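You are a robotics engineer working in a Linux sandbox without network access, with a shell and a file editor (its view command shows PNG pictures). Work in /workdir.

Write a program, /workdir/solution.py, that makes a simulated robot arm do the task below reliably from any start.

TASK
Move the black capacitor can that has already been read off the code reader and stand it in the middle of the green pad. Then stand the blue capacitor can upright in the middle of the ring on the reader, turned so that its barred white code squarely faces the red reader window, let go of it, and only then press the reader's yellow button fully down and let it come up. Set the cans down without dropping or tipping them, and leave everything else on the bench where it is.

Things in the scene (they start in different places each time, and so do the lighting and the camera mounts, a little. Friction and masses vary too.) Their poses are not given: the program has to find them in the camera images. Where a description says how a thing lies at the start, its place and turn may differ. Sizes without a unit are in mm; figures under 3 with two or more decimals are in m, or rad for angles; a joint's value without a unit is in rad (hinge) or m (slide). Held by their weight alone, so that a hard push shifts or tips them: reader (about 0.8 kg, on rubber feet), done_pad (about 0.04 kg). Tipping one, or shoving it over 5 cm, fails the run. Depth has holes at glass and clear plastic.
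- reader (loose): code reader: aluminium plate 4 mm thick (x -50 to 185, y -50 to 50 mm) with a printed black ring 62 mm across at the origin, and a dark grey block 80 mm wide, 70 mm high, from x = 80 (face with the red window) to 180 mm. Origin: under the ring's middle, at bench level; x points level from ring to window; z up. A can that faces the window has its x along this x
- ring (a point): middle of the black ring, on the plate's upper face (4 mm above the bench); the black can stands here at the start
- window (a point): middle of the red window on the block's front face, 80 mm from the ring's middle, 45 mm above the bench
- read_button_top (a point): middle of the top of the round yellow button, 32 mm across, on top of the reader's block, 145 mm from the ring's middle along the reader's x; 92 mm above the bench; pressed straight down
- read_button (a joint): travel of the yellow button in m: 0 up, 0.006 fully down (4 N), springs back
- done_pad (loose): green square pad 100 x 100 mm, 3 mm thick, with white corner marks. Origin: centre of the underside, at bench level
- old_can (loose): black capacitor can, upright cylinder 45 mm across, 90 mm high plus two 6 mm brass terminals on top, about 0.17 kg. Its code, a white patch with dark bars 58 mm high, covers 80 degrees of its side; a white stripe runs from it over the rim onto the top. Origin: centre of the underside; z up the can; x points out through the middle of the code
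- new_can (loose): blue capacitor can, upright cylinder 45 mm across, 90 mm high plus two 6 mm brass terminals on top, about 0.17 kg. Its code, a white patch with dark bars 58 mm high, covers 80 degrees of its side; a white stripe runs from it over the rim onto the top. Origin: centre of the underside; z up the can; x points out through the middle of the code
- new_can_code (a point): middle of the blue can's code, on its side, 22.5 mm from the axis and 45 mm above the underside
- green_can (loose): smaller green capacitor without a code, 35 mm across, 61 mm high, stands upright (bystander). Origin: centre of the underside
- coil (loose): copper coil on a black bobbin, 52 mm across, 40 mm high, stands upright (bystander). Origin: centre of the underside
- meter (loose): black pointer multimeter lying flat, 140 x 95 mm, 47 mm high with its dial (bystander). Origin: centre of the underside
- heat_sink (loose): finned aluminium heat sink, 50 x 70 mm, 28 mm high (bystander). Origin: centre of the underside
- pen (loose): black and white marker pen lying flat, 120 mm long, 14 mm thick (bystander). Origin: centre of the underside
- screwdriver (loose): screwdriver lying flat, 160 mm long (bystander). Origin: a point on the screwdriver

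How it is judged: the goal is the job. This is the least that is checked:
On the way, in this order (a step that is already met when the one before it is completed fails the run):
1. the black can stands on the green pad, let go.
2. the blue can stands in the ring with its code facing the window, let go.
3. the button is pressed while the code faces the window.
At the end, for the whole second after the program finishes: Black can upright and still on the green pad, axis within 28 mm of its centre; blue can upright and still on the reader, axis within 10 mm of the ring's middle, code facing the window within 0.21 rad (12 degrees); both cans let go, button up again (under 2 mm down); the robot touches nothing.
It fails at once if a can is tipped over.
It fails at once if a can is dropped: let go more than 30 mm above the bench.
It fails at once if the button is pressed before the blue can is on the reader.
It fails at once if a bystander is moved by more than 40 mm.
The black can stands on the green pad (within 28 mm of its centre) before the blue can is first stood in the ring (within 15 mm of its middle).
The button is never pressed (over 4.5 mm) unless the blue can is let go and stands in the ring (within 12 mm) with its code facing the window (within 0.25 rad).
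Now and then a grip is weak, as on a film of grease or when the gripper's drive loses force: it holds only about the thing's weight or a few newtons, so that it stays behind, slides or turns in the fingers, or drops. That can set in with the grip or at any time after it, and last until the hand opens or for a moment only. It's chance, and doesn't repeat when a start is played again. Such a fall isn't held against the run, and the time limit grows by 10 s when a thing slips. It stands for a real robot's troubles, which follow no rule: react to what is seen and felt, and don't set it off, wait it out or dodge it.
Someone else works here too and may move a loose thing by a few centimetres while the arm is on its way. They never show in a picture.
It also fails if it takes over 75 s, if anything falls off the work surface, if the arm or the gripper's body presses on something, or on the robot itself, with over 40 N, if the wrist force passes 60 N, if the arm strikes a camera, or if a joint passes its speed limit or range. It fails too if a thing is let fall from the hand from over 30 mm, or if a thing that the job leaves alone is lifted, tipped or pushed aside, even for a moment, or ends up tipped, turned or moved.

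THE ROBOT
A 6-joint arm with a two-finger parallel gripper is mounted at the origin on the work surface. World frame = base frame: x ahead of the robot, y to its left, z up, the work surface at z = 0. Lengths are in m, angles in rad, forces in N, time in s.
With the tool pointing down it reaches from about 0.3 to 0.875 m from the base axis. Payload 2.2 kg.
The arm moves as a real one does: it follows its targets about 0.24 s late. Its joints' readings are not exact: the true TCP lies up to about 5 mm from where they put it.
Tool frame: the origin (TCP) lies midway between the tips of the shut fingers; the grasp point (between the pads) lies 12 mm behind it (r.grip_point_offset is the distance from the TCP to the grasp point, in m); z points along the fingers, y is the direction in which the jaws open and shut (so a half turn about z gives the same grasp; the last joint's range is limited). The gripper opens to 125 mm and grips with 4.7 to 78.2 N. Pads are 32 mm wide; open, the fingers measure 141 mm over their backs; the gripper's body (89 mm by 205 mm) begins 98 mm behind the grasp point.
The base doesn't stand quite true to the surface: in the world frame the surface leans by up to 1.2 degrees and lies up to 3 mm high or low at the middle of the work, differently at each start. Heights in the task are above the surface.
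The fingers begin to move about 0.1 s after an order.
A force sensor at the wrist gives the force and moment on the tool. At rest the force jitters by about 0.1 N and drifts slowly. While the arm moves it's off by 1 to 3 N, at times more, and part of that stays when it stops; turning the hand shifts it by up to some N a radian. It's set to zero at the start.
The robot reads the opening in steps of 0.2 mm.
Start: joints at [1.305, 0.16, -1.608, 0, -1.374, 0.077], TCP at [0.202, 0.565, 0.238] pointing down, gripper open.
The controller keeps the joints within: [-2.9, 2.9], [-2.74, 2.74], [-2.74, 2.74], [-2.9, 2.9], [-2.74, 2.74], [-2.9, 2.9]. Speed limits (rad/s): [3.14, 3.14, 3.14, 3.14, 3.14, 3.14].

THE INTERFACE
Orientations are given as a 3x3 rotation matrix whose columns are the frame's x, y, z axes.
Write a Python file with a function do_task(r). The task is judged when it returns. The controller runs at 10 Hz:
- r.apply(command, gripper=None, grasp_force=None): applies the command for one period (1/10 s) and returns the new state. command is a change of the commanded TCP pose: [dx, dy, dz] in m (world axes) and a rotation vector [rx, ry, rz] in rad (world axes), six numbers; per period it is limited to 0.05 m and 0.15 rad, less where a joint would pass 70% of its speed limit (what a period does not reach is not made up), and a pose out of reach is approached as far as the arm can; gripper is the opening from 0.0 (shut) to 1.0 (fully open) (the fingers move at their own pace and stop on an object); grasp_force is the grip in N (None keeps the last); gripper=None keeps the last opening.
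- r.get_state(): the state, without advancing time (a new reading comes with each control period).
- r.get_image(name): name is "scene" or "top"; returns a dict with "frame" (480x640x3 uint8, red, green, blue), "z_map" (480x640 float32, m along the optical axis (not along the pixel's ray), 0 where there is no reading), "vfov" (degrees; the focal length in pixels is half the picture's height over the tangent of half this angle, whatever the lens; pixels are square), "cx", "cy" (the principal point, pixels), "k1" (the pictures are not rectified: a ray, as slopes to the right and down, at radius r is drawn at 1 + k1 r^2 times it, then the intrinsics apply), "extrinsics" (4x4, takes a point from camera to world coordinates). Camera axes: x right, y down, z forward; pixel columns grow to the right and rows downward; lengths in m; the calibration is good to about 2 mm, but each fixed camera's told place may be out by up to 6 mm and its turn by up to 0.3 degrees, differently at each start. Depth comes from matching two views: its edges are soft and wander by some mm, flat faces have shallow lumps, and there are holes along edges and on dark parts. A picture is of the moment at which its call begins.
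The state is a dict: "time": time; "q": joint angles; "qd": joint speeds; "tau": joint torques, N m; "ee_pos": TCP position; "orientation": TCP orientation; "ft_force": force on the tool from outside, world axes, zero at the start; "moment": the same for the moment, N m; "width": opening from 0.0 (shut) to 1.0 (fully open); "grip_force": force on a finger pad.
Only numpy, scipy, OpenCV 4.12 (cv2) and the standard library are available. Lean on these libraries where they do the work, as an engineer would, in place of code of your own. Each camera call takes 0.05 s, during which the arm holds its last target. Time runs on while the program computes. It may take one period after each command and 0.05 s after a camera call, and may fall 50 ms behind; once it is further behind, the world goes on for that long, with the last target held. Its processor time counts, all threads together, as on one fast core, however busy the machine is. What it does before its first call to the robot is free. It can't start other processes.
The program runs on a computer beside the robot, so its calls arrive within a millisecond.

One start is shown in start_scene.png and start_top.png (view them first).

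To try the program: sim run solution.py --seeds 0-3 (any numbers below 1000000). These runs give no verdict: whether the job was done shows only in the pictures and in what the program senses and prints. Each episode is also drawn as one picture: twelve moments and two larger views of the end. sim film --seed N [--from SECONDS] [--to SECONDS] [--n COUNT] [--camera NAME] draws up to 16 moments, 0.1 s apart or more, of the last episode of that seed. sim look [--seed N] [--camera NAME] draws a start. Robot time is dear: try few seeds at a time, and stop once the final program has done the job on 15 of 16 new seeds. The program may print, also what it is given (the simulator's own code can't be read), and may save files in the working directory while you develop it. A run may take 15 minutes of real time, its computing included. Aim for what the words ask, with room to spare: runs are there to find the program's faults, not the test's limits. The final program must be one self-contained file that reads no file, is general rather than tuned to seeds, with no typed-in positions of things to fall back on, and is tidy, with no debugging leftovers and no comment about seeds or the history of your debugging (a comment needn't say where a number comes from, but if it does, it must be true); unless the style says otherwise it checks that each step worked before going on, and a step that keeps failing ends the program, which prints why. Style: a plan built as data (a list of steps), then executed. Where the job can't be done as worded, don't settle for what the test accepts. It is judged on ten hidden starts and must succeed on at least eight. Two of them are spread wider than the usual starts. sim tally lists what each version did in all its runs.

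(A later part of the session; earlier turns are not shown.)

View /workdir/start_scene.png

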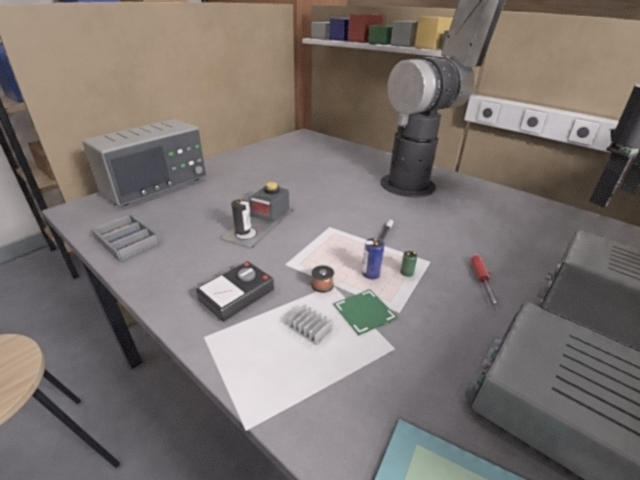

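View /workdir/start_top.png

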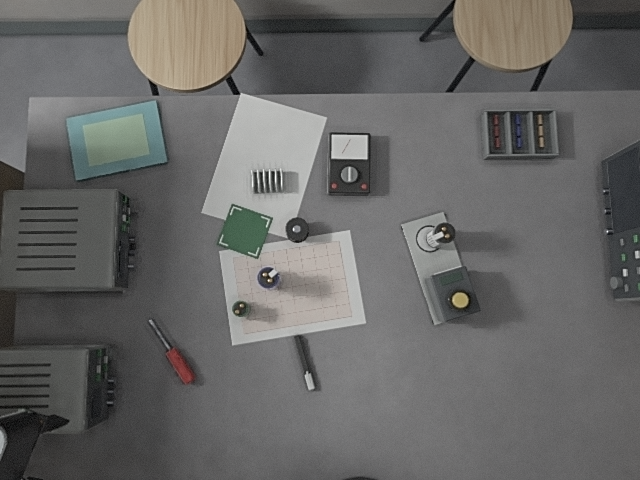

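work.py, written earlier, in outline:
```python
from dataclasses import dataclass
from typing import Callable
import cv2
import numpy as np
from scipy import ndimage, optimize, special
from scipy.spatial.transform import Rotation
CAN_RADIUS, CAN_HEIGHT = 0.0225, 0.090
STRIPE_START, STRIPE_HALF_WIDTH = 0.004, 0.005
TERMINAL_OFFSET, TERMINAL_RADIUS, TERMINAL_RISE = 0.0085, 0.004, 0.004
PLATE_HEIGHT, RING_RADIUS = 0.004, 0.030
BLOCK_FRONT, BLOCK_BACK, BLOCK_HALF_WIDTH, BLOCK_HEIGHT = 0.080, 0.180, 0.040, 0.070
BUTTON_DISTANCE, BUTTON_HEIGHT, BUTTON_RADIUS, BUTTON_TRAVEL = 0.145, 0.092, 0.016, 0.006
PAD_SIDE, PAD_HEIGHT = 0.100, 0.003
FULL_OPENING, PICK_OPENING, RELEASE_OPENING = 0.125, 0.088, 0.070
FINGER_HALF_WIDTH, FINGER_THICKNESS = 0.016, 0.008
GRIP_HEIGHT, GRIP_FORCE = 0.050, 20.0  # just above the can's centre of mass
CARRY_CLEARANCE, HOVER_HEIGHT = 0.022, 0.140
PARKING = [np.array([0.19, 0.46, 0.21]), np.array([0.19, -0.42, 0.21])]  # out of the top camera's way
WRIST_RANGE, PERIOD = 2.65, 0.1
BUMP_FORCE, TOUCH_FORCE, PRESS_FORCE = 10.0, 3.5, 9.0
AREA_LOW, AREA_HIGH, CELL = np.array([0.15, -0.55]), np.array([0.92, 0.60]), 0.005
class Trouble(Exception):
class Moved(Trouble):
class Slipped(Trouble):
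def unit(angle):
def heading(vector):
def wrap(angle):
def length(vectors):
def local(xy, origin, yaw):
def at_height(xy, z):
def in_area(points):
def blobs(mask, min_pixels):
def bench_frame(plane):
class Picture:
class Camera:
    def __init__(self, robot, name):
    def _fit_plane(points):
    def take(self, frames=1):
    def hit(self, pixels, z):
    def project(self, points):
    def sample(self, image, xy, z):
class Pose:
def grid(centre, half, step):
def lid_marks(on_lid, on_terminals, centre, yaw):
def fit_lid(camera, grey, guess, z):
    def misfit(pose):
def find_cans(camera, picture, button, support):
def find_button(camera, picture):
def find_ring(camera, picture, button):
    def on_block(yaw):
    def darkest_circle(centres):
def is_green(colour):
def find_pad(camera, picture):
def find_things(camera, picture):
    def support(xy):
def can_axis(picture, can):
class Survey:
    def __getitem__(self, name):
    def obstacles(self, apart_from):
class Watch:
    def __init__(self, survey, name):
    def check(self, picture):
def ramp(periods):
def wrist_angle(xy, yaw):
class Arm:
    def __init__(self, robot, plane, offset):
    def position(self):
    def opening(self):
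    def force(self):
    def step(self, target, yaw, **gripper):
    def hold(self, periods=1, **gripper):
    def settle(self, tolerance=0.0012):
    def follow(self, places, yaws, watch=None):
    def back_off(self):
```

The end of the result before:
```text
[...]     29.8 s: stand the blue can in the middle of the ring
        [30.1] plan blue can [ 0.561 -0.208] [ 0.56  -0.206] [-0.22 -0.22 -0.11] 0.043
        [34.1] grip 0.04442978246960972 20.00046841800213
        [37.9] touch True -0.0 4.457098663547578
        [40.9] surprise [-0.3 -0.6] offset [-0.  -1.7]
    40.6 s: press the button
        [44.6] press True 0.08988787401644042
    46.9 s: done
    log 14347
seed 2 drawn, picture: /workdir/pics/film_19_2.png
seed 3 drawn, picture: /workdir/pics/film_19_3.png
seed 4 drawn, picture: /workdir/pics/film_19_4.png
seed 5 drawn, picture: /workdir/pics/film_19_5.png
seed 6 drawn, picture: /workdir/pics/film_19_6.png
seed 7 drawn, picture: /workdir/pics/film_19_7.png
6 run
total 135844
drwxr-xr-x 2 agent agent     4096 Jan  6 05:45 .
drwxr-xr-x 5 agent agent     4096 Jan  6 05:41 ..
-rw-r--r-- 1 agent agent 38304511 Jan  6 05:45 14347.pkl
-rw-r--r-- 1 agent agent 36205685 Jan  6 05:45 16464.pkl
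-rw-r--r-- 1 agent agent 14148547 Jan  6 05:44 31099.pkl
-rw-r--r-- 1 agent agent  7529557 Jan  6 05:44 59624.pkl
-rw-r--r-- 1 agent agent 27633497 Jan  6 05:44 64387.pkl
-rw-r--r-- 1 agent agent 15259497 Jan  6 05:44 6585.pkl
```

```bash
cd /workdir; cat > lg.py <<'E'
import pickle,numpy as np,cv2,sys
np.set_printoptions(precision=4,suppress=True,linewidth=200)
def L(tag):
    S,I,G=pickle.load(open(f'logs/{tag}.pkl','rb'));return S,I,G
def dec(im): return {**im,'frame':cv2.imdecode(im['frame'],1),'z_map':cv2.imdecode(im['z_map'],-1).astype('f4')/2000}
def states(tag,a,b):
    for s,c,k in L(tag)[0]:
        if a<=s['time']<=b: print(round(s['time'],2),s['ee_pos'],s['ft_force'].round(1),s['moment'].round(2),round(s['width']*125,1),round(s['grip_force'],1),round(c[2]*1e3,1),round(s['q'][5],2))
if __name__=='__main__': states(sys.argv[1],float(sys.argv[2]),float(sys.argv[3]))
E
echo bump; python3 lg.py 16464 19.3 21.6; echo normal; python3 lg.py 16464 26 28.5;echo down; python3 lg.py 16464 33.4 36; echo press; python3 lg.py 16464 41 43.6; python3 - <<'E'
from lg import *
for t in('31099','59624','6585','16464','14347','64387'):
    print(t);G=L(t)[2]
    print(' '.join(f'{g[2][:3]}:{g[3]}/{g[4]}' for g in G if g[1]=='watch'))
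    print([g[2:] for g in G if g[1]=='stands' and 'blue' in g[2]])
E
```

```text
bump
19.4 [0.4034 0.3335 0.0567] [-0.4  0.4 -0.3] [ 0.   -0.05 -0.  ] 88.0 0.0 -4.2 0.08
19.55 [0.4032 0.3335 0.0479] [ 0.3  0.8 -0.5] [ 0.01 -0.05 -0.  ] 88.0 0.0 0.0 0.08
19.65 [0.4032 0.3336 0.0455] [ 0.2  0.7 -0.3] [ 0.01 -0.03 -0.  ] 88.0 0.0 0.0 0.08
19.75 [0.4035 0.3339 0.0445] [-0.1  0.5 -0.1] [ 0.01 -0.03 -0.  ] 88.0 0.0 0.0 0.08
19.85 [0.4033 0.3341 0.0441] [-0.2  0.2  0. ] [ 0.01 -0.03  0.01] 88.0 0.0 0.0 0.08
20.0 [0.4031 0.3342 0.0436] [0.1 0.7 0.2] [ 0.01 -0.03  0.  ] 88.0 0.0 0.0 0.08
20.1 [0.4029 0.3342 0.0435] [ 0.1  0.7 -0. ] [ 0.   -0.03 -0.  ] 71.0 0.0 0.0 0.08
20.2 [0.403  0.3339 0.0434] [ 3.4 -3.   2.4] [0.15 0.15 0.03] 44.8 10.9 0.0 0.08
20.3 [0.4029 0.3342 0.0434] [0.1 0.5 0.8] [ 0.02 -0.02  0.01] 44.6 20.0 0.0 0.08
20.4 [0.4028 0.3342 0.0434] [0.3 0.7 1.1] [ 0.02 -0.01 -0.01] 44.6 20.0 2.8 0.08
20.5 [0.4028 0.3342 0.0434] [ 0.4  0.7 -0.2] [ 0.03 -0.08 -0.  ] 44.6 20.0 8.3 0.08
20.6 [0.4012 0.3327 0.0452] [ 0.4 -0.2 -2.4] [ 0.01 -0.03  0.03] 44.4 20.0 11.0 0.08
20.7 [0.4007 0.3322 0.052 ] [-0.4 -0.7 -2.8] [-0.04 -0.01 -0.  ] 44.4 20.0 11.0 0.08
20.8 [0.4023 0.3339 0.0628] [-0.1 -0.3 -1.1] [ 0.02 -0.06  0.  ] 44.4 20.0 11.0 0.08
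20.9 [0.4029 0.3346 0.0738] [-0.4 -0.1 -2.1] [ 0.02 -0.03 -0.01] 44.4 20.0 11.0 0.08
21.0 [0.4031 0.3347 0.0846] [-0.6  0.4 -2. ] [-0.   -0.02 -0.  ] 44.3 20.0 8.3 0.08
21.1 [0.4033 0.335  0.0948] [-2.2  2.3 14.5] [ 0.24  0.21 -0.01] 42.1 19.4 2.8 0.08
21.2 [0.4054 0.3367 0.1038] [1.1 1.4 1.2] [ 0.09 -0.11 -0.01] 6.6 0.0 -14.6 0.08
21.3 [0.4043 0.3357 0.1034] [0.3 0.9 3.5] [ 0.11 -0.1  -0.02] 0.8 2.1 9.0 0.08
21.4 [0.4046 0.3357 0.1032] [-0.8 -0.3 10.4] [-0.22  0.29 -0.  ] 0.5 5.4 5.1 0.08
21.5 [0.4044 0.3356 0.1036] [0.8 1.3 0. ] [ 0.05 -0.25  0.  ] 0.5 0.2 15.3 0.08
21.6 [0.4027 0.3342 0.1085] [-1.1 -1.  -1.2] [-0.06  0.01  0.  ] 0.5 0.0 15.3 0.08
normal
26.07 [0.4032 0.3367 0.0445] [ 0.1  0.8 -0.1] [ 0.01 -0.04 -0.  ] 88.0 0.0 0.0 0.08
26.18 [0.403  0.337  0.0441] [0.4 0.7 0.2] [ 0.   -0.04  0.01] 88.0 0.0 0.0 0.08
26.32 [0.4028 0.337  0.0436] [ 0.   0.5 -0.3] [ 0.01 -0.04 -0.  ] 88.0 0.0 0.0 0.08
26.43 [0.4027 0.337  0.0435] [ 0.2  0.6 -0.2] [ 0.01 -0.03 -0.  ] 71.0 0.0 0.0 0.08
26.52 [0.4028 0.3367 0.0434] [ 1.9 -2.5  0.2] [-0.3  -0.24  0.03] 44.6 0.2 0.0 0.08
26.62 [0.4026 0.337  0.0434] [0.2 0.6 0.8] [ 0.01 -0.04  0.01] 44.4 20.0 0.0 0.08
26.73 [0.4026 0.337  0.0434] [0.  0.6 0.9] [-0.   -0.04 -0.01] 44.4 20.0 2.7 0.08
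26.82 [0.4026 0.337  0.0434] [ 0.4  0.8 -0.4] [ 0.   -0.08  0.  ] 44.4 20.0 8.1 0.08
26.93 [0.4007 0.3353 0.045 ] [-0.3  0.2 -2.4] [-0.04  0.01  0.  ] 44.4 20.0 10.8 0.08
27.02 [0.4005 0.3351 0.0518] [-0.4  0.3 -2.7] [-0.03 -0.01 -0.01] 44.4 20.0 10.8 0.08
27.12 [0.4021 0.3367 0.0625] [-0.6  1.9 -3.2] [ 0.05 -0.07 -0.01] 44.4 20.0 10.8 0.08
27.23 [0.4027 0.3374 0.0734] [-0.3  0.8 -1.9] [ 0.01 -0.05  0.  ] 44.4 20.0 10.8 0.08
27.32 [0.4028 0.3375 0.0839] [ 1.3  1.6 -2.2] [-0.   -0.04 -0.  ] 44.4 20.0 8.1 0.08
27.43 [0.4031 0.3379 0.094 ] [ 0.   1.  -2.6] [ 0.01 -0.04 -0.01] 44.4 20.0 2.7 0.08
27.52 [0.4034 0.3382 0.1015] [ 0.5  0.4 -1.1] [ 0.02 -0.06 -0.  ] 44.4 20.0 0.0 0.08
27.62 [0.4033 0.3378 0.1052] [-0.1 -0.3 -1.6] [ 0.   -0.04  0.  ] 44.4 20.0 0.0 0.08
27.73 [0.4029 0.3374 0.1065] [ 0.1 -0.1 -2. ] [-0.02 -0.04  0.  ] 44.4 20.0 0.0 0.08
27.88 [0.403  0.3371 0.1074] [-0.   0.6 -1.8] [ 0.03 -0.04 -0.  ] 44.4 20.0 0.0 0.08
28.02 [0.4052 0.3345 0.1094] [ 0.1  1.5 -2. ] [ 0.1  -0.08 -0.  ] 44.4 20.0 -0.0 0.07
28.18 [0.4072 0.3197 0.1088] [-1.   1.  -2.3] [-0.04 -0.05 -0.  ] 44.4 20.0 -0.1 0.05
28.32 [0.4139 0.2967 0.1087] [ 0.3 -3.  -1.6] [-0.12 -0.1   0.  ] 44.4 20.0 -0.1 0.01
28.48 [0.4249 0.2714 0.1087] [ 0.6 -0.3 -2.6] [-0.15 -0.13  0.01] 44.4 20.0 -0.2 -0.04
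down
33.48 [ 0.6714 -0.1178  0.1055] [ 1.3  1.3 -2.4] [-0.   -0.07 -0.02] 44.4 20.0 0.0 1.62
33.58 [ 0.6713 -0.118   0.1055] [ 1.5  1.2 -2.2] [-0.   -0.07 -0.02] 44.4 20.0 -2.4 1.62
33.67 [ 0.6713 -0.1181  0.1051] [ 1.9  1.2 -1.9] [-0.01 -0.08 -0.02] 44.4 20.0 -7.3 1.62
33.77 [ 0.6726 -0.1183  0.1032] [ 2.9  1.8 -0.7] [ 0.   -0.12 -0.03] 44.4 20.0 -9.8 1.63
33.88 [ 0.673  -0.1183  0.0971] [ 2.8  1.2 -2.1] [-0.01 -0.1  -0.02] 44.4 20.0 -9.8 1.63
33.98 [ 0.6714 -0.1182  0.0875] [ 0.8  0.8 -1.6] [ 0.01 -0.05 -0.02] 44.4 20.0 -7.3 1.63
34.08 [ 0.6706 -0.1181  0.0785] [ 1.2  0.8 -3.7] [-0.01 -0.07 -0.02] 44.4 20.0 -2.4 1.63
34.17 [ 0.6702 -0.1181  0.0719] [ 1.3  0.1 -3.1] [-0.01 -0.04 -0.01] 44.4 20.0 -4.0 1.63
34.27 [ 0.6709 -0.1182  0.0679] [ 1.6  0.8 -2.4] [-0.   -0.08 -0.02] 44.4 20.0 -4.0 1.63
34.38 [ 0.6712 -0.1182  0.0641] [ 1.2  0.5 -2.3] [-0.   -0.08 -0.03] 44.4 20.0 -4.0 1.63
34.48 [ 0.671  -0.1182  0.0599] [ 0.7  0.7 -2.6] [-0.01 -0.06 -0.02] 44.4 20.0 -4.0 1.63
34.58 [ 0.6708 -0.1182  0.0557] [ 2.2  0.7 -1.2] [-0.01 -0.08 -0.02] 44.4 20.0 0.0 1.63
34.67 [ 0.6703 -0.1181  0.0525] [ 1.4  0.9 -2.6] [-0.01 -0.05 -0.01] 44.4 20.0 0.0 1.63
34.77 [ 0.6705 -0.1181  0.0514] [ 1.   1.  -2.6] [-0.02 -0.07 -0.02] 44.4 20.0 -1.2 1.63
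34.88 [ 0.671  -0.1183  0.0509] [ 1.5  0.5 -2.3] [-0.01 -0.08 -0.02] 44.4 20.0 -1.2 1.63
34.98 [ 0.6709 -0.1183  0.0498] [ 1.8  0.4 -2.4] [-0.01 -0.07 -0.02] 44.4 20.0 -1.2 1.63
35.08 [ 0.6707 -0.1183  0.0484] [ 1.6  0.9 -1.9] [-0.01 -0.07 -0.02] 44.4 20.0 -1.2 1.63
35.17 [ 0.6706 -0.1182  0.0472] [ 1.2  1.  -1.8] [-0.01 -0.06 -0.02] 44.4 20.0 -1.2 1.63
35.27 [ 0.6711 -0.1184  0.0471] [0.1 1.  3.2] [ 0.06  0.21 -0.02] 44.4 20.0 -1.2 1.63
35.38 [ 0.6717 -0.1185  0.047 ] [-0.2  0.8  7.8] [ 0.15  0.34 -0.01] 44.4 20.0 3.8 1.63
35.48 [ 0.6717 -0.1185  0.047 ] [-0.1  0.9  8.1] [ 0.15  0.36 -0.01] 44.4 20.0 0.0 1.63
35.58 [ 0.6717 -0.1185  0.047 ] [-0.1  1.2  7.9] [ 0.14  0.34 -0.02] 44.4 20.0 0.0 1.63
35.67 [ 0.6704 -0.1182  0.0453] [ 1.   1.5 -1.4] [ 0.01 -0.   -0.02] 61.2 0.0 0.0 1.63
35.77 [ 0.6713 -0.1186  0.0462] [2.3 1.5 0.6] [-0.   -0.13 -0.01] 68.9 0.0 0.0 1.63
35.88 [ 0.6701 -0.1184  0.0459] [ 1.1  0.6 -0.5] [ 0.01 -0.03 -0.02] 69.8 0.0 5.9 1.63
35.98 [ 0.6694 -0.1184  0.0475] [ 2.  -0.1 -0.7] [-0.01 -0.12 -0.02] 70.0 0.0 17.8 1.63
press
41.08 [ 0.5364 -0.0723  0.1102] [-0.2  1.  -1.4] [ 0.01 -0.05 -0.01] 0.5 0.0 0.0 0.3
41.17 [ 0.5368 -0.072   0.1091] [ 0.2  1.3 -0.1] [ 0.01 -0.05 -0.01] 0.5 0.0 0.0 0.3
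41.27 [ 0.537  -0.0719  0.1086] [ 0.8  0.8 -0.1] [ 0.01 -0.06 -0.01] 0.5 0.0 0.0 0.3
41.42 [ 0.5369 -0.0718  0.1082] [ 0.5  0.8 -0.2] [ 0.01 -0.06 -0.01] 0.5 0.0 0.0 0.3
41.52 [ 0.5369 -0.0717  0.108 ] [ 0.6  0.8 -0.3] [-0.   -0.05 -0.01] 0.5 0.0 -1.2 0.3
41.62 [ 0.5369 -0.0716  0.1076] [ 0.5  1.1 -0.2] [ 0.   -0.06 -0.01] 0.5 0.0 -1.2 0.3
41.73 [ 0.5368 -0.0716  0.1067] [ 0.3  1.4 -0.2] [ 0.   -0.06 -0.01] 0.5 0.0 -1.2 0.3
41.83 [ 0.5367 -0.0716  0.1055] [ 0.7  1.  -0. ] [ 0.   -0.06 -0.01] 0.5 0.0 -1.2 0.3
41.92 [ 0.5367 -0.0716  0.1044] [0.4 0.6 0.4] [ 0.   -0.04 -0.01] 0.5 0.0 -1.2 0.3
42.02 [ 0.5366 -0.0716  0.1032] [-0.1  1.1  0.3] [ 0.   -0.04 -0.01] 0.5 0.0 -1.2 0.3
42.12 [ 0.5366 -0.0716  0.102 ] [0.5 0.8 0.4] [ 0.01 -0.04 -0.01] 0.5 0.0 -1.2 0.3
42.23 [ 0.5366 -0.0716  0.1009] [0.5 1.  0.2] [ 0.01 -0.04 -0.02] 0.5 0.0 -1.2 0.3
42.33 [ 0.5366 -0.0716  0.0997] [0.5 1.4 1.4] [ 0.03 -0.02 -0.01] 0.5 0.6 -1.2 0.3
42.42 [ 0.5366 -0.0716  0.0988] [0.1 1.4 1.6] [ 0.04  0.07 -0.01] 0.5 0.8 -1.2 0.3
42.52 [ 0.5366 -0.0716  0.0976] [0.2 1.5 2.2] [ 0.05  0.09 -0.01] 0.5 1.1 -1.2 0.3
42.62 [ 0.5366 -0.0717  0.0964] [-0.   0.9  3.1] [ 0.05  0.13 -0.01] 0.5 1.3 -1.2 0.3
42.73 [ 0.5366 -0.0717  0.0952] [0.1 1.2 3.6] [ 0.06  0.16 -0.01] 0.5 1.6 -1.2 0.3
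42.83 [ 0.5366 -0.0717  0.094 ] [0.2 0.9 3.7] [ 0.06  0.19 -0.01] 0.5 1.9 -1.2 0.3
42.92 [ 0.5366 -0.0717  0.0937] [-2.1  2.1 11.4] [ 0.24  0.65 -0.02] 0.5 5.7 -1.2 0.3
43.02 [ 0.5367 -0.0717  0.0936] [-3.5  2.6 15.9] [ 0.37  1.09 -0.03] 0.5 7.9 0.0 0.3
43.12 [ 0.5367 -0.0717  0.0935] [-4.2  2.9 18.6] [ 0.45  1.31 -0.03] 0.5 9.3 3.8 0.3
43.23 [ 0.5367 -0.0717  0.0935] [-4.3  2.9 18.6] [ 0.45  1.3  -0.03] 0.5 9.3 -0.1 0.3
43.33 [ 0.5367 -0.0717  0.0936] [-3.5  2.7 15.8] [ 0.38  1.07 -0.03] 0.5 8.0 4.0 0.3
43.42 [ 0.5366 -0.0717  0.0938] [-0.9  1.9  8.4] [ 0.17  0.32 -0.03] 0.5 4.2 0.0 0.3
43.52 [ 0.5366 -0.0717  0.094 ] [1.2 1.2 3.3] [ 0.05 -0.19 -0.02] 0.5 1.9 0.0 0.3
31099
bla:5/303 bla:1/305 bla:8/301 bla:1/303 bla:1/285 bla:0/259 bla:1/232 bla:2/203 bla:1/196 pad:0/1377 pad:0/1368 pad:0/1372 pad:0/1372 pad:0/1374 pad:0/1376 pad:0/1373 pad:0/1371 pad:0/1372 pad:0/1373 pad:0/1374 pad:0/1376 pad:0/1372 pad:0/1376 pad:0/1373 pad:0/1369 pad:0/1377 pad:247/1367
[]
59624
bla:0/253 bla:0/254 bla:0/254 bla:0/254 bla:0/246 bla:1/213 bla:0/169 bla:0/130 bla:0/112 pad:295/1086
[]
6585
bla:0/353 bla:1/354 bla:0/351 bla:0/351 bla:0/343 bla:0/325 bla:0/307 bla:0/304 bla:2/297 pad:0/919 pad:0/923 pad:0/919 pad:0/920 pad:0/917 pad:0/921 pad:0/918 pad:0/922 pad:0/921 pad:0/918 pad:0/921 pad:0/920 pad:0/917 pad:0/922 pad:0/919 pad:0/916 pad:0/917 pad:0/923 pad:0/917 pad:28/826 pad:101/706
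[]
16464
bla:0/433 bla:0/435 bla:0/431 bla:0/430 bla:1/433 bla:0/430 bla:0/426 bla:0/420 bla:0/410 pad:0/870 pad:0/869 pad:0/870 pad:0/872 pad:0/869 pad:0/869 pad:0/872 pad:0/870 pad:0/864 pad:0/869 pad:0/871 pad:0/871 pad:0/869 pad:0/868 pad:0/867 pad:0/869 pad:0/866 pad:0/869 pad:0/866 pad:0/864 blu:0/471 blu:0/470 blu:0/470 blu:0/471 blu:0/470 blu:0/471 blu:0/471 blu:0/468 blu:0/472 blu:0/469 blu:0/486 blu:1/487 blu:0/486 blu:0/486 blu:0/487 blu:0/485 blu:0/483 blu:0/487 blu:0/488 blu:0/487 rea:5/1039 rea:1/1038 rea:6/1034 rea:3/1033 rea:0/1040 rea:3/1036 rea:2/1038 rea:3/1035 rea:2/1041 rea:0/1034 rea:0/1043 rea:8/1043 rea:0/1040 rea:0/1038 rea:3/899 rea:0/543 rea:4/200 rea:1/289 rea:0/643 rea:4/925 rea:0/1038 rea:0/1037 rea:6/1036 rea:0/1022 blu:7/440
[('blue can', array([-0.2675,  0.4521]), np.float64(128.9)), ('blue can', array([-0.2679,  0.4552]), np.float64(138.9)), ('blue can', array([-0.0024,  0.0036]), np.float64(1.5)), ('blue can', array([-0.0025,  0.0035]), np.float64(1.0))]
14347
bla:0/334 bla:0/335 bla:2/337 bla:1/334 bla:0/317 bla:0/278 bla:0/244 bla:0/224 bla:0/214 pad:0/1559 pad:0/1564 pad:0/1563 pad:0/1565 pad:0/1558 pad:0/1562 pad:0/1563 pad:0/1567 pad:0/1560 pad:0/1565 pad:0/1555 pad:0/1553 pad:0/1566 pad:0/1562 pad:0/1563 pad:0/1556 pad:0/1561 pad:0/1563 pad:0/1563 pad:0/1559 pad:0/1559 pad:0/1563 pad:0/1556 pad:0/1562 blu:0/531 blu:0/535 blu:0/532 blu:0/533 blu:2/531 blu:0/536 blu:1/535 blu:0/536 blu:0/535 blu:0/535 rea:5/822 rea:5/824 rea:0/823 rea:4/823 rea:0/824 rea:3/821 rea:4/823 rea:2/827 rea:5/823 rea:1/826 rea:0/821 rea:0/825 rea:4/707 rea:0/427 rea:0/226 rea:0/221 rea:0/480 rea:11/711 rea:1/823 rea:2/823 rea:3/825 blu:0/358 blu:0/358 blu:3/357 blu:4/356 blu:0/333 blu:0/285 blu:0/249 blu:0/214 blu:0/203 rea:3/825 rea:5/826 rea:3/818 rea:1/822 rea:3/825 rea:1/823 blu:0/352
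[('blue can', array([-0.147 ,  0.4499]), np.float64(-12.3)), ('blue can', array([ 0.0011, -0.0012]), np.float64(-6.5)), ('blue can', array([ 0.0002, -0.0012]), np.float64(-2.4)), ('blue can', array([ 0.0003, -0.0012]), np.float64(-2.5))]
64387
bla:0/436 bla:0/436 bla:0/435 bla:0/433 bla:1/431 bla:0/432 bla:6/432 bla:0/431 bla:3/435 pad:0/670 pad:0/673 pad:0/672 pad:0/669 pad:0/675 pad:0/671 pad:0/672 pad:0/671 pad:0/669 pad:0/673 pad:0/670 pad:0/670 pad:0/673 pad:0/674 pad:0/674 pad:0/672 pad:0/672 pad:0/673 pad:0/674 pad:0/672 blu:0/561 blu:0/562 blu:5/561 blu:0/562 blu:0/563 blu:0/561 blu:0/565 blu:0/563 blu:0/565 blu:0/565 rea:0/940 rea:0/954 rea:0/965 rea:0/979 rea:0/996 rea:1/994 rea:0/826 rea:0/600 rea:0/355 rea:0/243 rea:0/447 rea:0/768 rea:0/990 rea:0/1014 rea:0/1013 rea:0/1008 blu:0/413
[('blue can', array([-0.0538,  0.2723]), np.float64(175.1)), ('blue can', array([-0.003 , -0.0006]), np.float64(2.9)), ('blue can', array([-0.003 , -0.0006]), np.float64(2.9))]
```

```bash
cd /workdir; cat > off.py <<'E'
from lg import *
import work as W
W.LOG=lambda *a:None
class R:
    grip_point_offset=.0115
    def __init__(s,I): s.I=I;s.i=0
    def get_image(s,n):
        assert s.I[s.i][0]==n; s.i+=1; return dec(s.I[s.i-1][2])
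    def get_state(s): return s.I[s.i-1][1]
def replay(tag):
    S,I,G=L(tag);r=R(I);j=W.Job(r);yield j,'survey',j.survey,r.get_state()
    while r.i<len(I):
        if I[r.i][0]=='top':
            j.survey=j.take_survey();yield j,'survey',j.survey,r.get_state()
        else:
            p=j.scene.take();j.arm.state=r.get_state();yield j,'pic',p,r.get_state()
E
cat > u.py <<'E'
from off import *
T=[]
for tag in('64387','6585','14347'):
    k=0
    for j,kind,p,st in replay(tag):
        if kind!='pic': continue
        pos=j.arm.position
        if pos[2]>.125 or st['width']<.1: continue
        if st['width']>.5 and pos[2]>.045: continue
        k+=1
        if k%3 and st['width']<.5: continue
        al,ac=W.local(p.points[...,:2],pos[:2],W.heading(j.scene.position[:2]-pos[:2]));h=p.points[...,2]
        m=(abs(ac)<.010)&(abs(al)<.06)&(h<.17)
        im=np.full((340,240,3),255,'u1')
        f=lambda a,z:(int(120+a*2000),int(320-z*2000))
        cv2.rectangle(im,f(-.0225,pos[2]-.0385),f(.0225,pos[2]-.0385+.09),(0,0,255));cv2.line(im,f(-.06,0),f(.06,0),(0,200,0))
        for a,z in zip(al[m],h[m]): cv2.circle(im,f(a,z),1,(0,0,0),-1)
        cv2.putText(im,f"{tag} {st['time']:.1f} {'open' if st['width']>.5 else ''}",(5,15),0,.5,(0,0,0));T.append(im)
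print(len(T));T=T[:40]
while len(T)%8:T.append(T[0]*0)
cv2.imwrite('t.png',np.vstack([np.hstack(T[k:k+8]) for k in range(0,len(T),8)]))
E
python3 u.py; cat > y.py <<'E'
from off import *
out=[]
for tag in('64387','16464','14347'):
    S=L(tag)[0];prev=None
    for j,kind,p,st in replay(tag):
        if kind!='survey':continue
        if prev:
            held=[s for s,_,_ in S if prev[1]<s['time']<st['time'] and s['grip_force']>19]
            if held:
                y=lambda s:W.heading(s['orientation'][:2,0]);d=y(held[-1])-y(held[0])
                for n in('black can','blue can'):
                    moved=W.length(p[n].xy-prev[0][n].xy)>.05
                    print(tag,n,moved,np.degrees(W.wrap(p[n].yaw-prev[0][n].yaw-(d if moved else 0))).round(1),np.degrees(W.wrap(d)).round(1))
        prev=(p,st['time']);out.append((tag,j.top.matrix,p.top.colour,p.things,j.top))
T=[]
for tag,_,col,th,cam in out:
    for n in('black can','blue can'):
        c=th[n];g=W.grid(np.zeros(2),.028,.00025);xy=c.xy+g[...,:1]*W.unit(c.yaw)+g[...,1:]*W.unit(c.yaw+np.pi/2)
        im=cv2.remap(col,cam.project(W.at_height(xy,c.z+.09)).astype('f4'),None,cv2.INTER_CUBIC).clip(0,255).astype('u1')[...,::-1].copy()
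        cv2.circle(im,(112,112),90,(0,0,255));cv2.line(im,(0,112),(224,112),(0,0,255));T.append(im)
while len(T)%8:T.append(T[0]*0)
cv2.imwrite('s.png',np.vstack([np.hstack(T[k:k+8]) for k in range(0,len(T),8)]))
E
python3 y.py
```

View /workdir/t.png

View /workdir/s.png

```text
41
64387 black can True -1.7 -90.0
64387 blue can False -0.2 -90.0
64387 black can False 0.0 -175.1
64387 blue can True 2.8 -175.1
16464 black can True -3.0 -90.0
16464 blue can False -0.1 -90.0
16464 black can False 0.0 0.0
16464 blue can False 9.9 0.0
16464 black can False 0.4 -138.9
16464 blue can True 1.3 -138.9
14347 black can True -0.2 -90.0
14347 blue can False -0.1 -90.0
14347 black can False -0.4 12.3
14347 blue can True -6.6 12.3
14347 black can False 0.0 6.5
14347 blue can False 4.1 6.5
```

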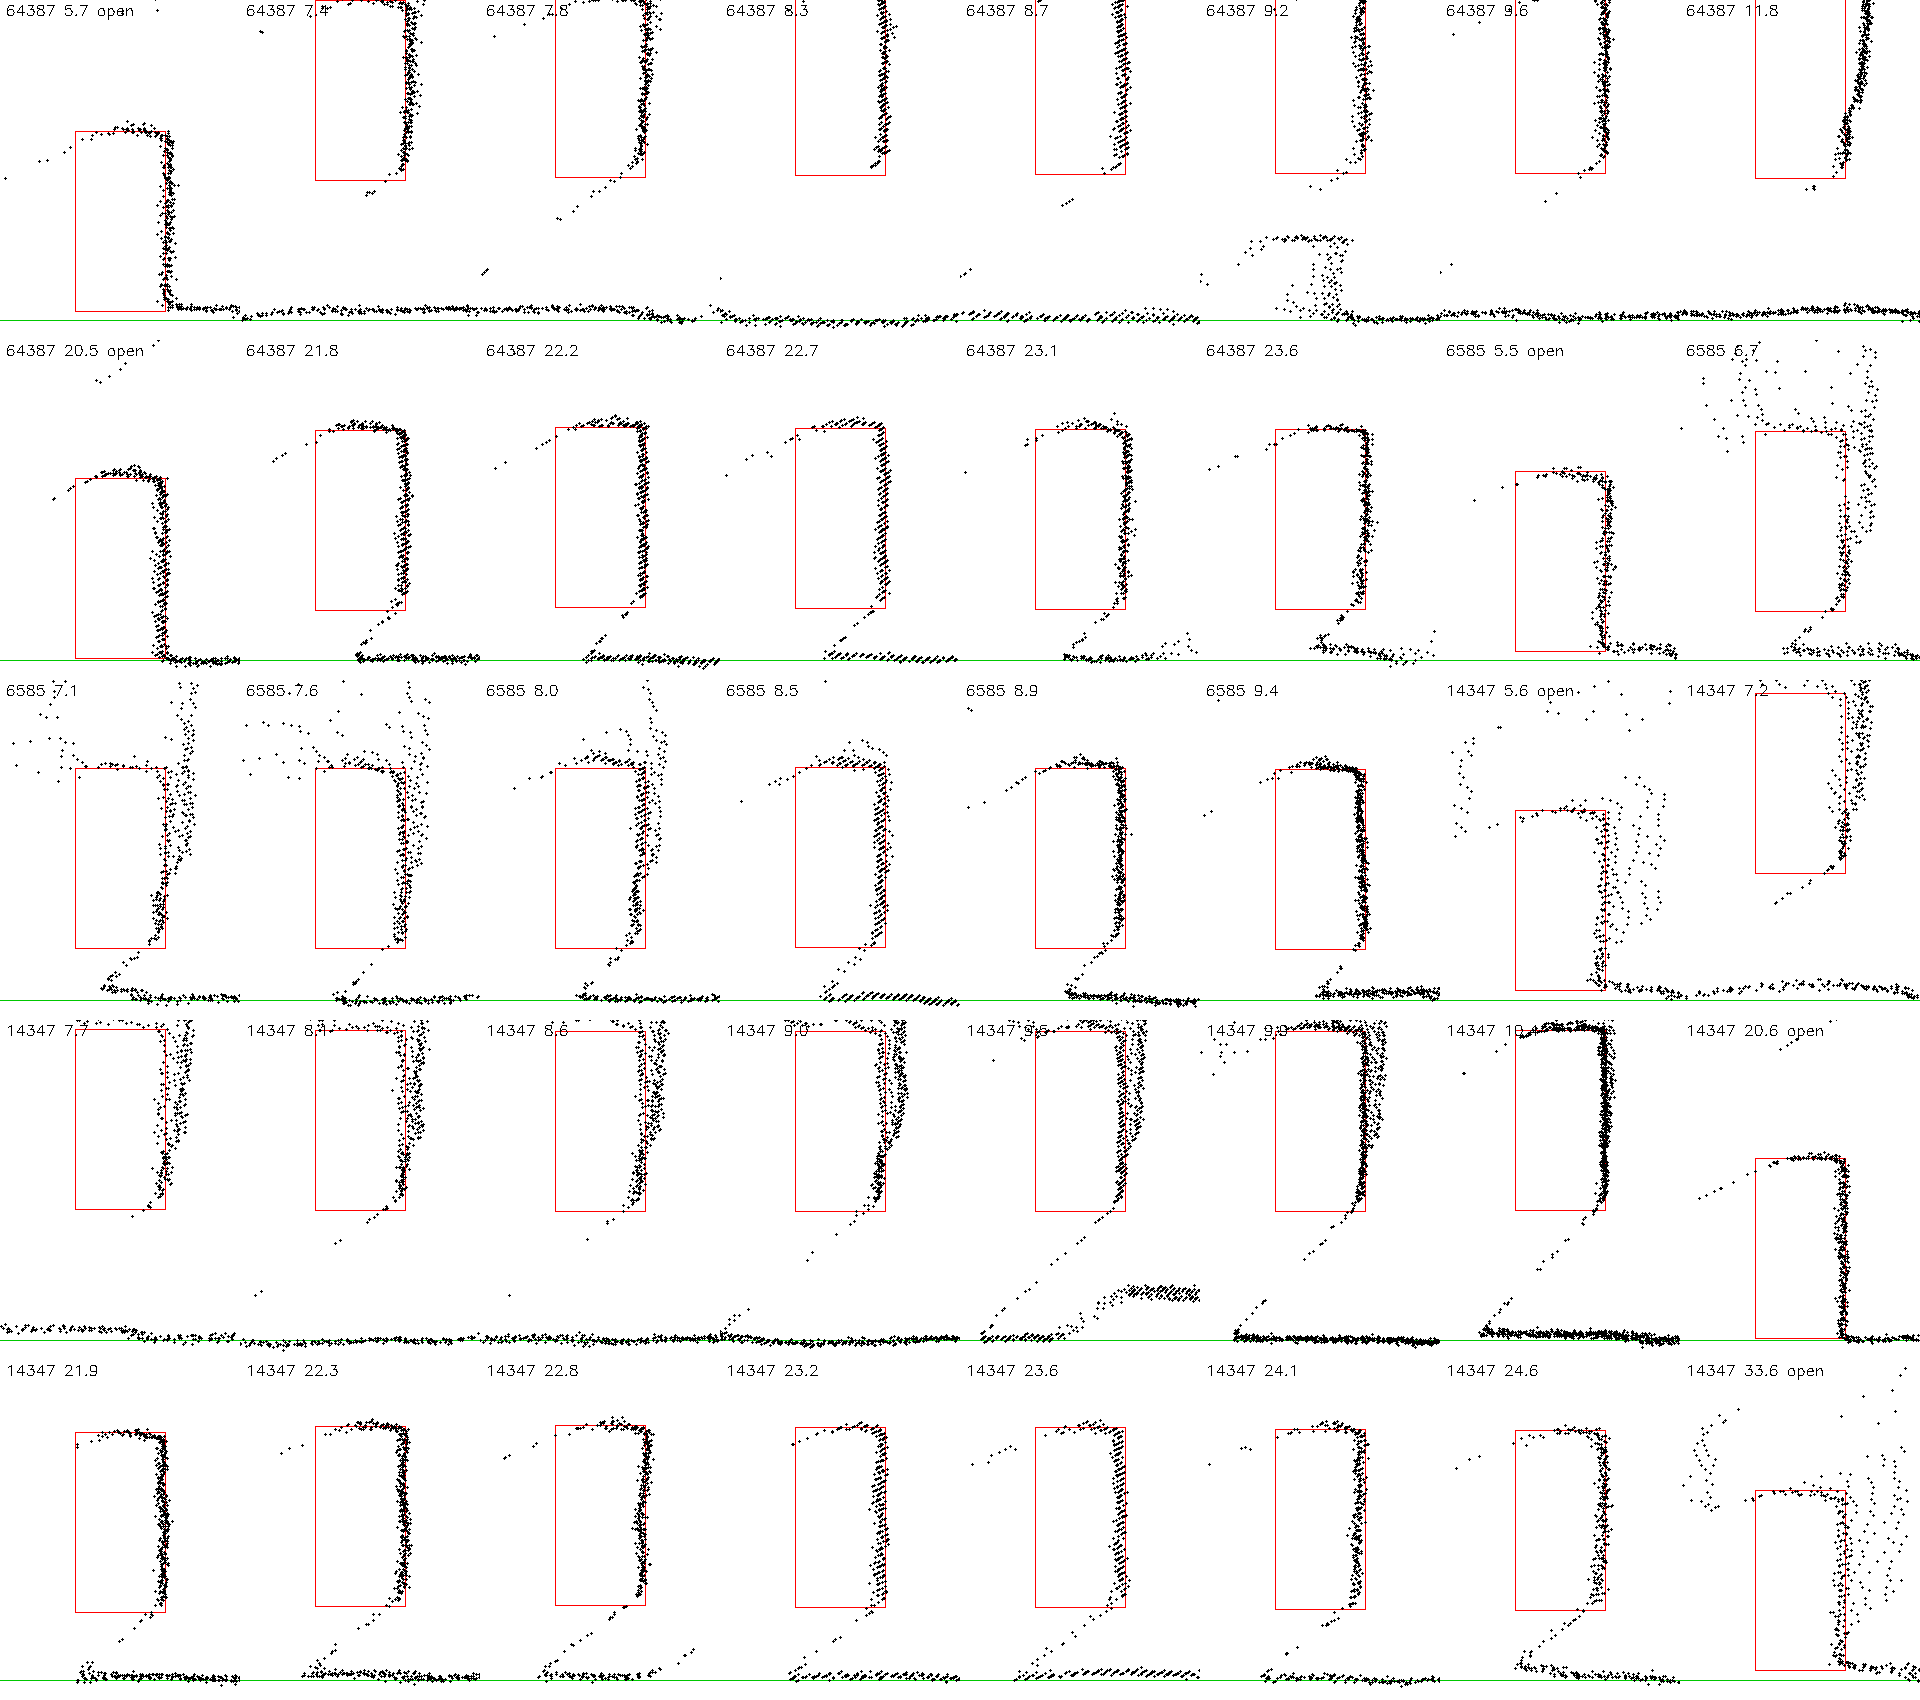

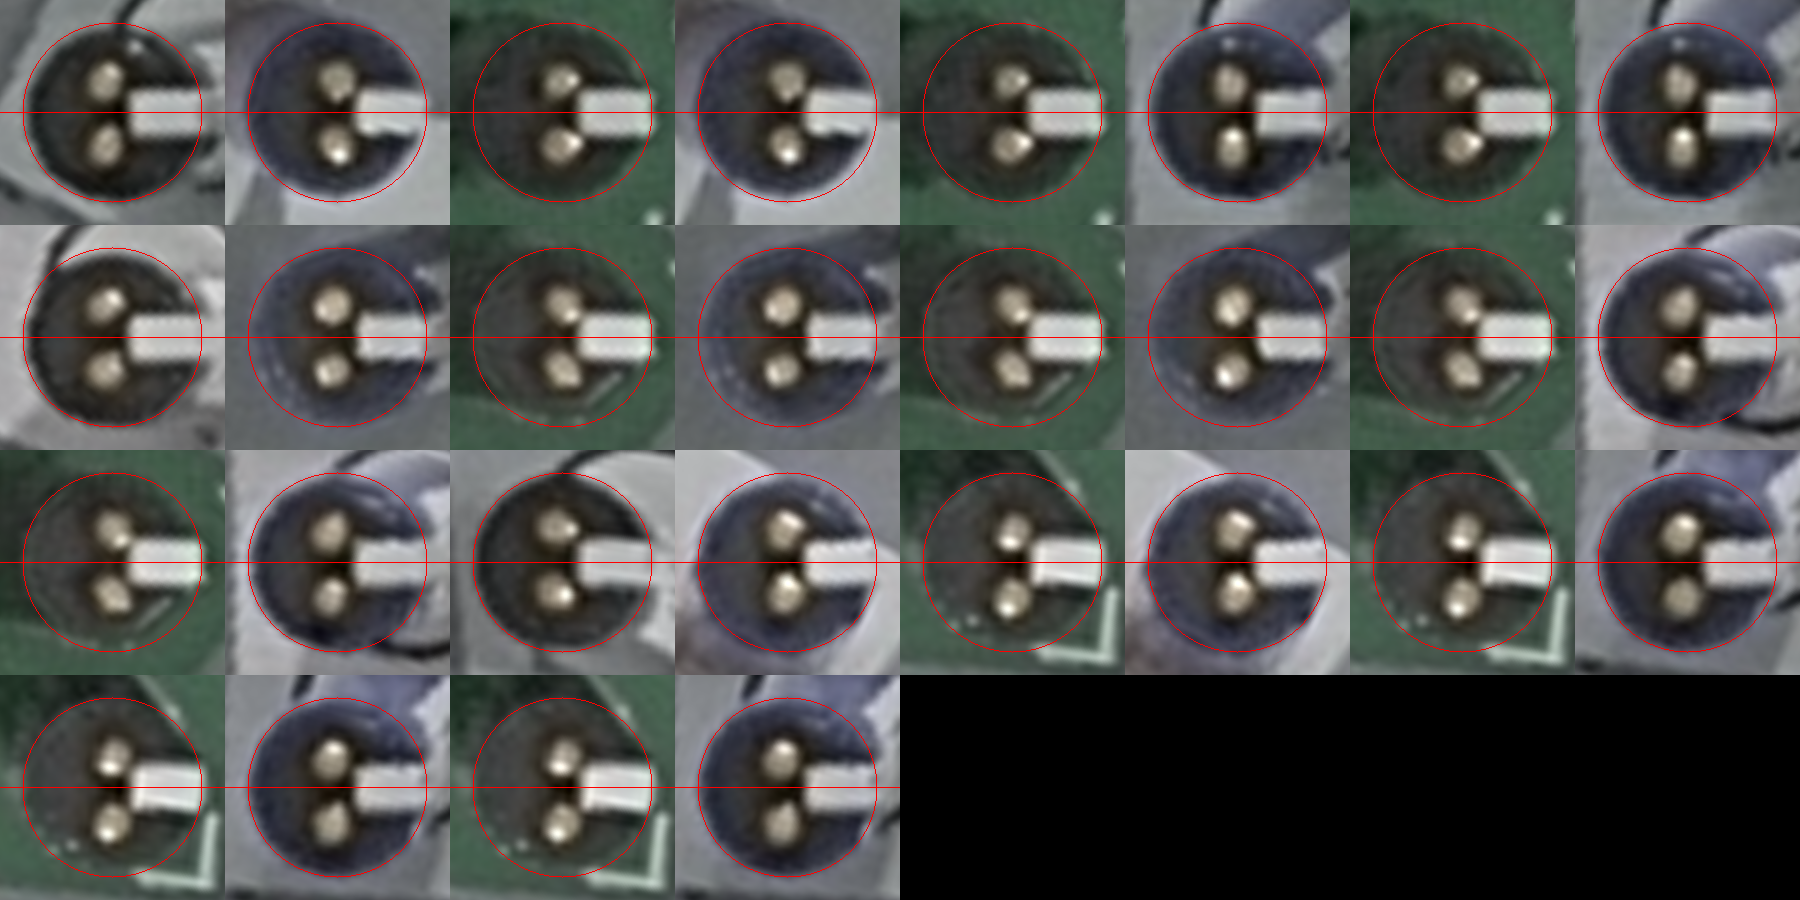

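```bash
cd /workdir; cat > y2.py <<'E'
from off import *
from scipy import optimize,special
D=[];pairs=[]
for tag in('64387','16464','14347'):
    S=L(tag)[0];prev=None
    for j,kind,p,st in replay(tag):
        if kind!='survey':continue
        cur={}
        for n in('black can','blue can'):
            cur[n]=len(D);D.append((j.top,p.top.colour,p[n]))
        if prev:
            held=[s for s,_,_ in S if prev[1]<s['time']<st['time'] and s['grip_force']>19]
            if len(held)>25:
                y=lambda s:W.heading(s['orientation'][:2,0]);d=y(held[-1])-y(held[0])
                n='black can' if W.length(p['black can'].xy-D[prev[0]['black can']][2].xy)>.05 else 'blue can'
                pairs.append((prev[0][n],cur[n],d))
        prev=(cur,st['time'])
def fit(cam,col,c,R,hw,off,tr,rise,mode,blur=.0006,free=False):
    z=c.z+.09;u,v=cam.project(W.at_height(c.xy,z)).astype(int);w=np.s_[v-15:v+16,u-15:u+16]
    ins=W.length(cam.hit(w,z)-c.xy)<R;a=cam.hit(w,z)[ins];val=col[w][ins].mean(-1)
    def res(p):
        h,o,t,ri,s0=(p[3:] if free else (hw,off,tr,rise,.0047))
        al,ac=W.local(a,p[:2],p[2]);s=special.expit((al-s0)/blur)*special.expit((h-abs(ac))/blur)
        al,ac=W.local(cam.hit(w,z+ri)[ins],p[:2],p[2]);te=special.expit((t-np.hypot(al,abs(ac)-o))/blur)
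        A=np.c_[s,te,np.ones(len(s))];v=val
        k=np.linalg.lstsq(A,v,rcond=None)[0]
        if mode: v=np.where(te>s,np.minimum(v,k[2]+mode*k[1]),v);k=np.linalg.lstsq(A,v,rcond=None)[0]
        return A@k-v
    x0=[*c.xy,c.yaw]+([hw,off,tr,rise,.004] if free else [])
    return optimize.least_squares(res,x0,x_scale=[.001,.001,.1]+[.001]*5*free).x
X=np.array([fit(*d,.0185,.005,.0085,.004,.004,0,free=True)[3:] for d in D]);print(np.median(X,0)*1e3,X.std(0)*1e3)
m=np.median(X,0)
for R in(.0185,.02):
  for mode in(0,1,.8):
    for bl in(.0004,.0006):
      Y=[fit(*d,R,*m[:4],mode,bl)[2] for d in D]
      e=np.degrees([W.wrap(Y[b]-Y[a]-d) for a,b,d in pairs]);print(R,mode,bl,e.round(1),np.sqrt((e**2).mean()).round(1))
I=L('6585')[1];k=[i for i in I if i[0]=='scene'];cv2.imwrite('t.png',cv2.resize(np.hstack([dec(k[i][2])['frame'][180:360,300:480,::-1] for i in(1,-4,-3)]),None,fx=3,fy=3))
E
python3 y2.py
```

View /workdir/t.png

```text
[5.4234 8.0457 3.7553 6.3991 5.9403] [0.0905 0.1575 0.1035 6.7422 1.2878]
0.0185 0 0.0004 [-2.1  3.8 -2.8  1.5  1.1 -3.6 -3.2] 2.7
0.0185 0 0.0006 [-2.   3.5 -2.8  1.3  1.3 -4.1 -3. ] 2.8
0.0185 1 0.0004 [-1.5  3.4 -2.3  1.4  2.3 -3.6 -3.2] 2.7
0.0185 1 0.0006 [-1.5  2.9 -2.3  1.2  1.8 -4.1 -2.9] 2.6
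0.0185 0.8 0.0004 [-1.1  2.9 -2.   1.3  2.4 -3.4 -3.3] 2.5
0.0185 0.8 0.0006 [-1.   2.3 -1.8  1.1  1.9 -4.  -2.9] 2.4
0.02 0 0.0004 [-1.9  3.8 -2.5  1.6  1.  -3.9 -2.7] 2.7
0.02 0 0.0006 [-1.8  3.4 -2.5  1.4  1.4 -4.3 -2.8] 2.7
0.02 1 0.0004 [-1.3  3.4 -2.1  1.5  2.1 -4.  -2.6] 2.6
0.02 1 0.0006 [-1.4  2.8 -2.   1.3  1.9 -4.3 -2.7] 2.5
0.02 0.8 0.0004 [-1.   2.9 -1.8  1.4  2.2 -3.9 -2.7] 2.4
0.02 0.8 0.0006 [-1.   2.2 -1.5  1.2  2.  -4.2 -2.7] 2.3
```

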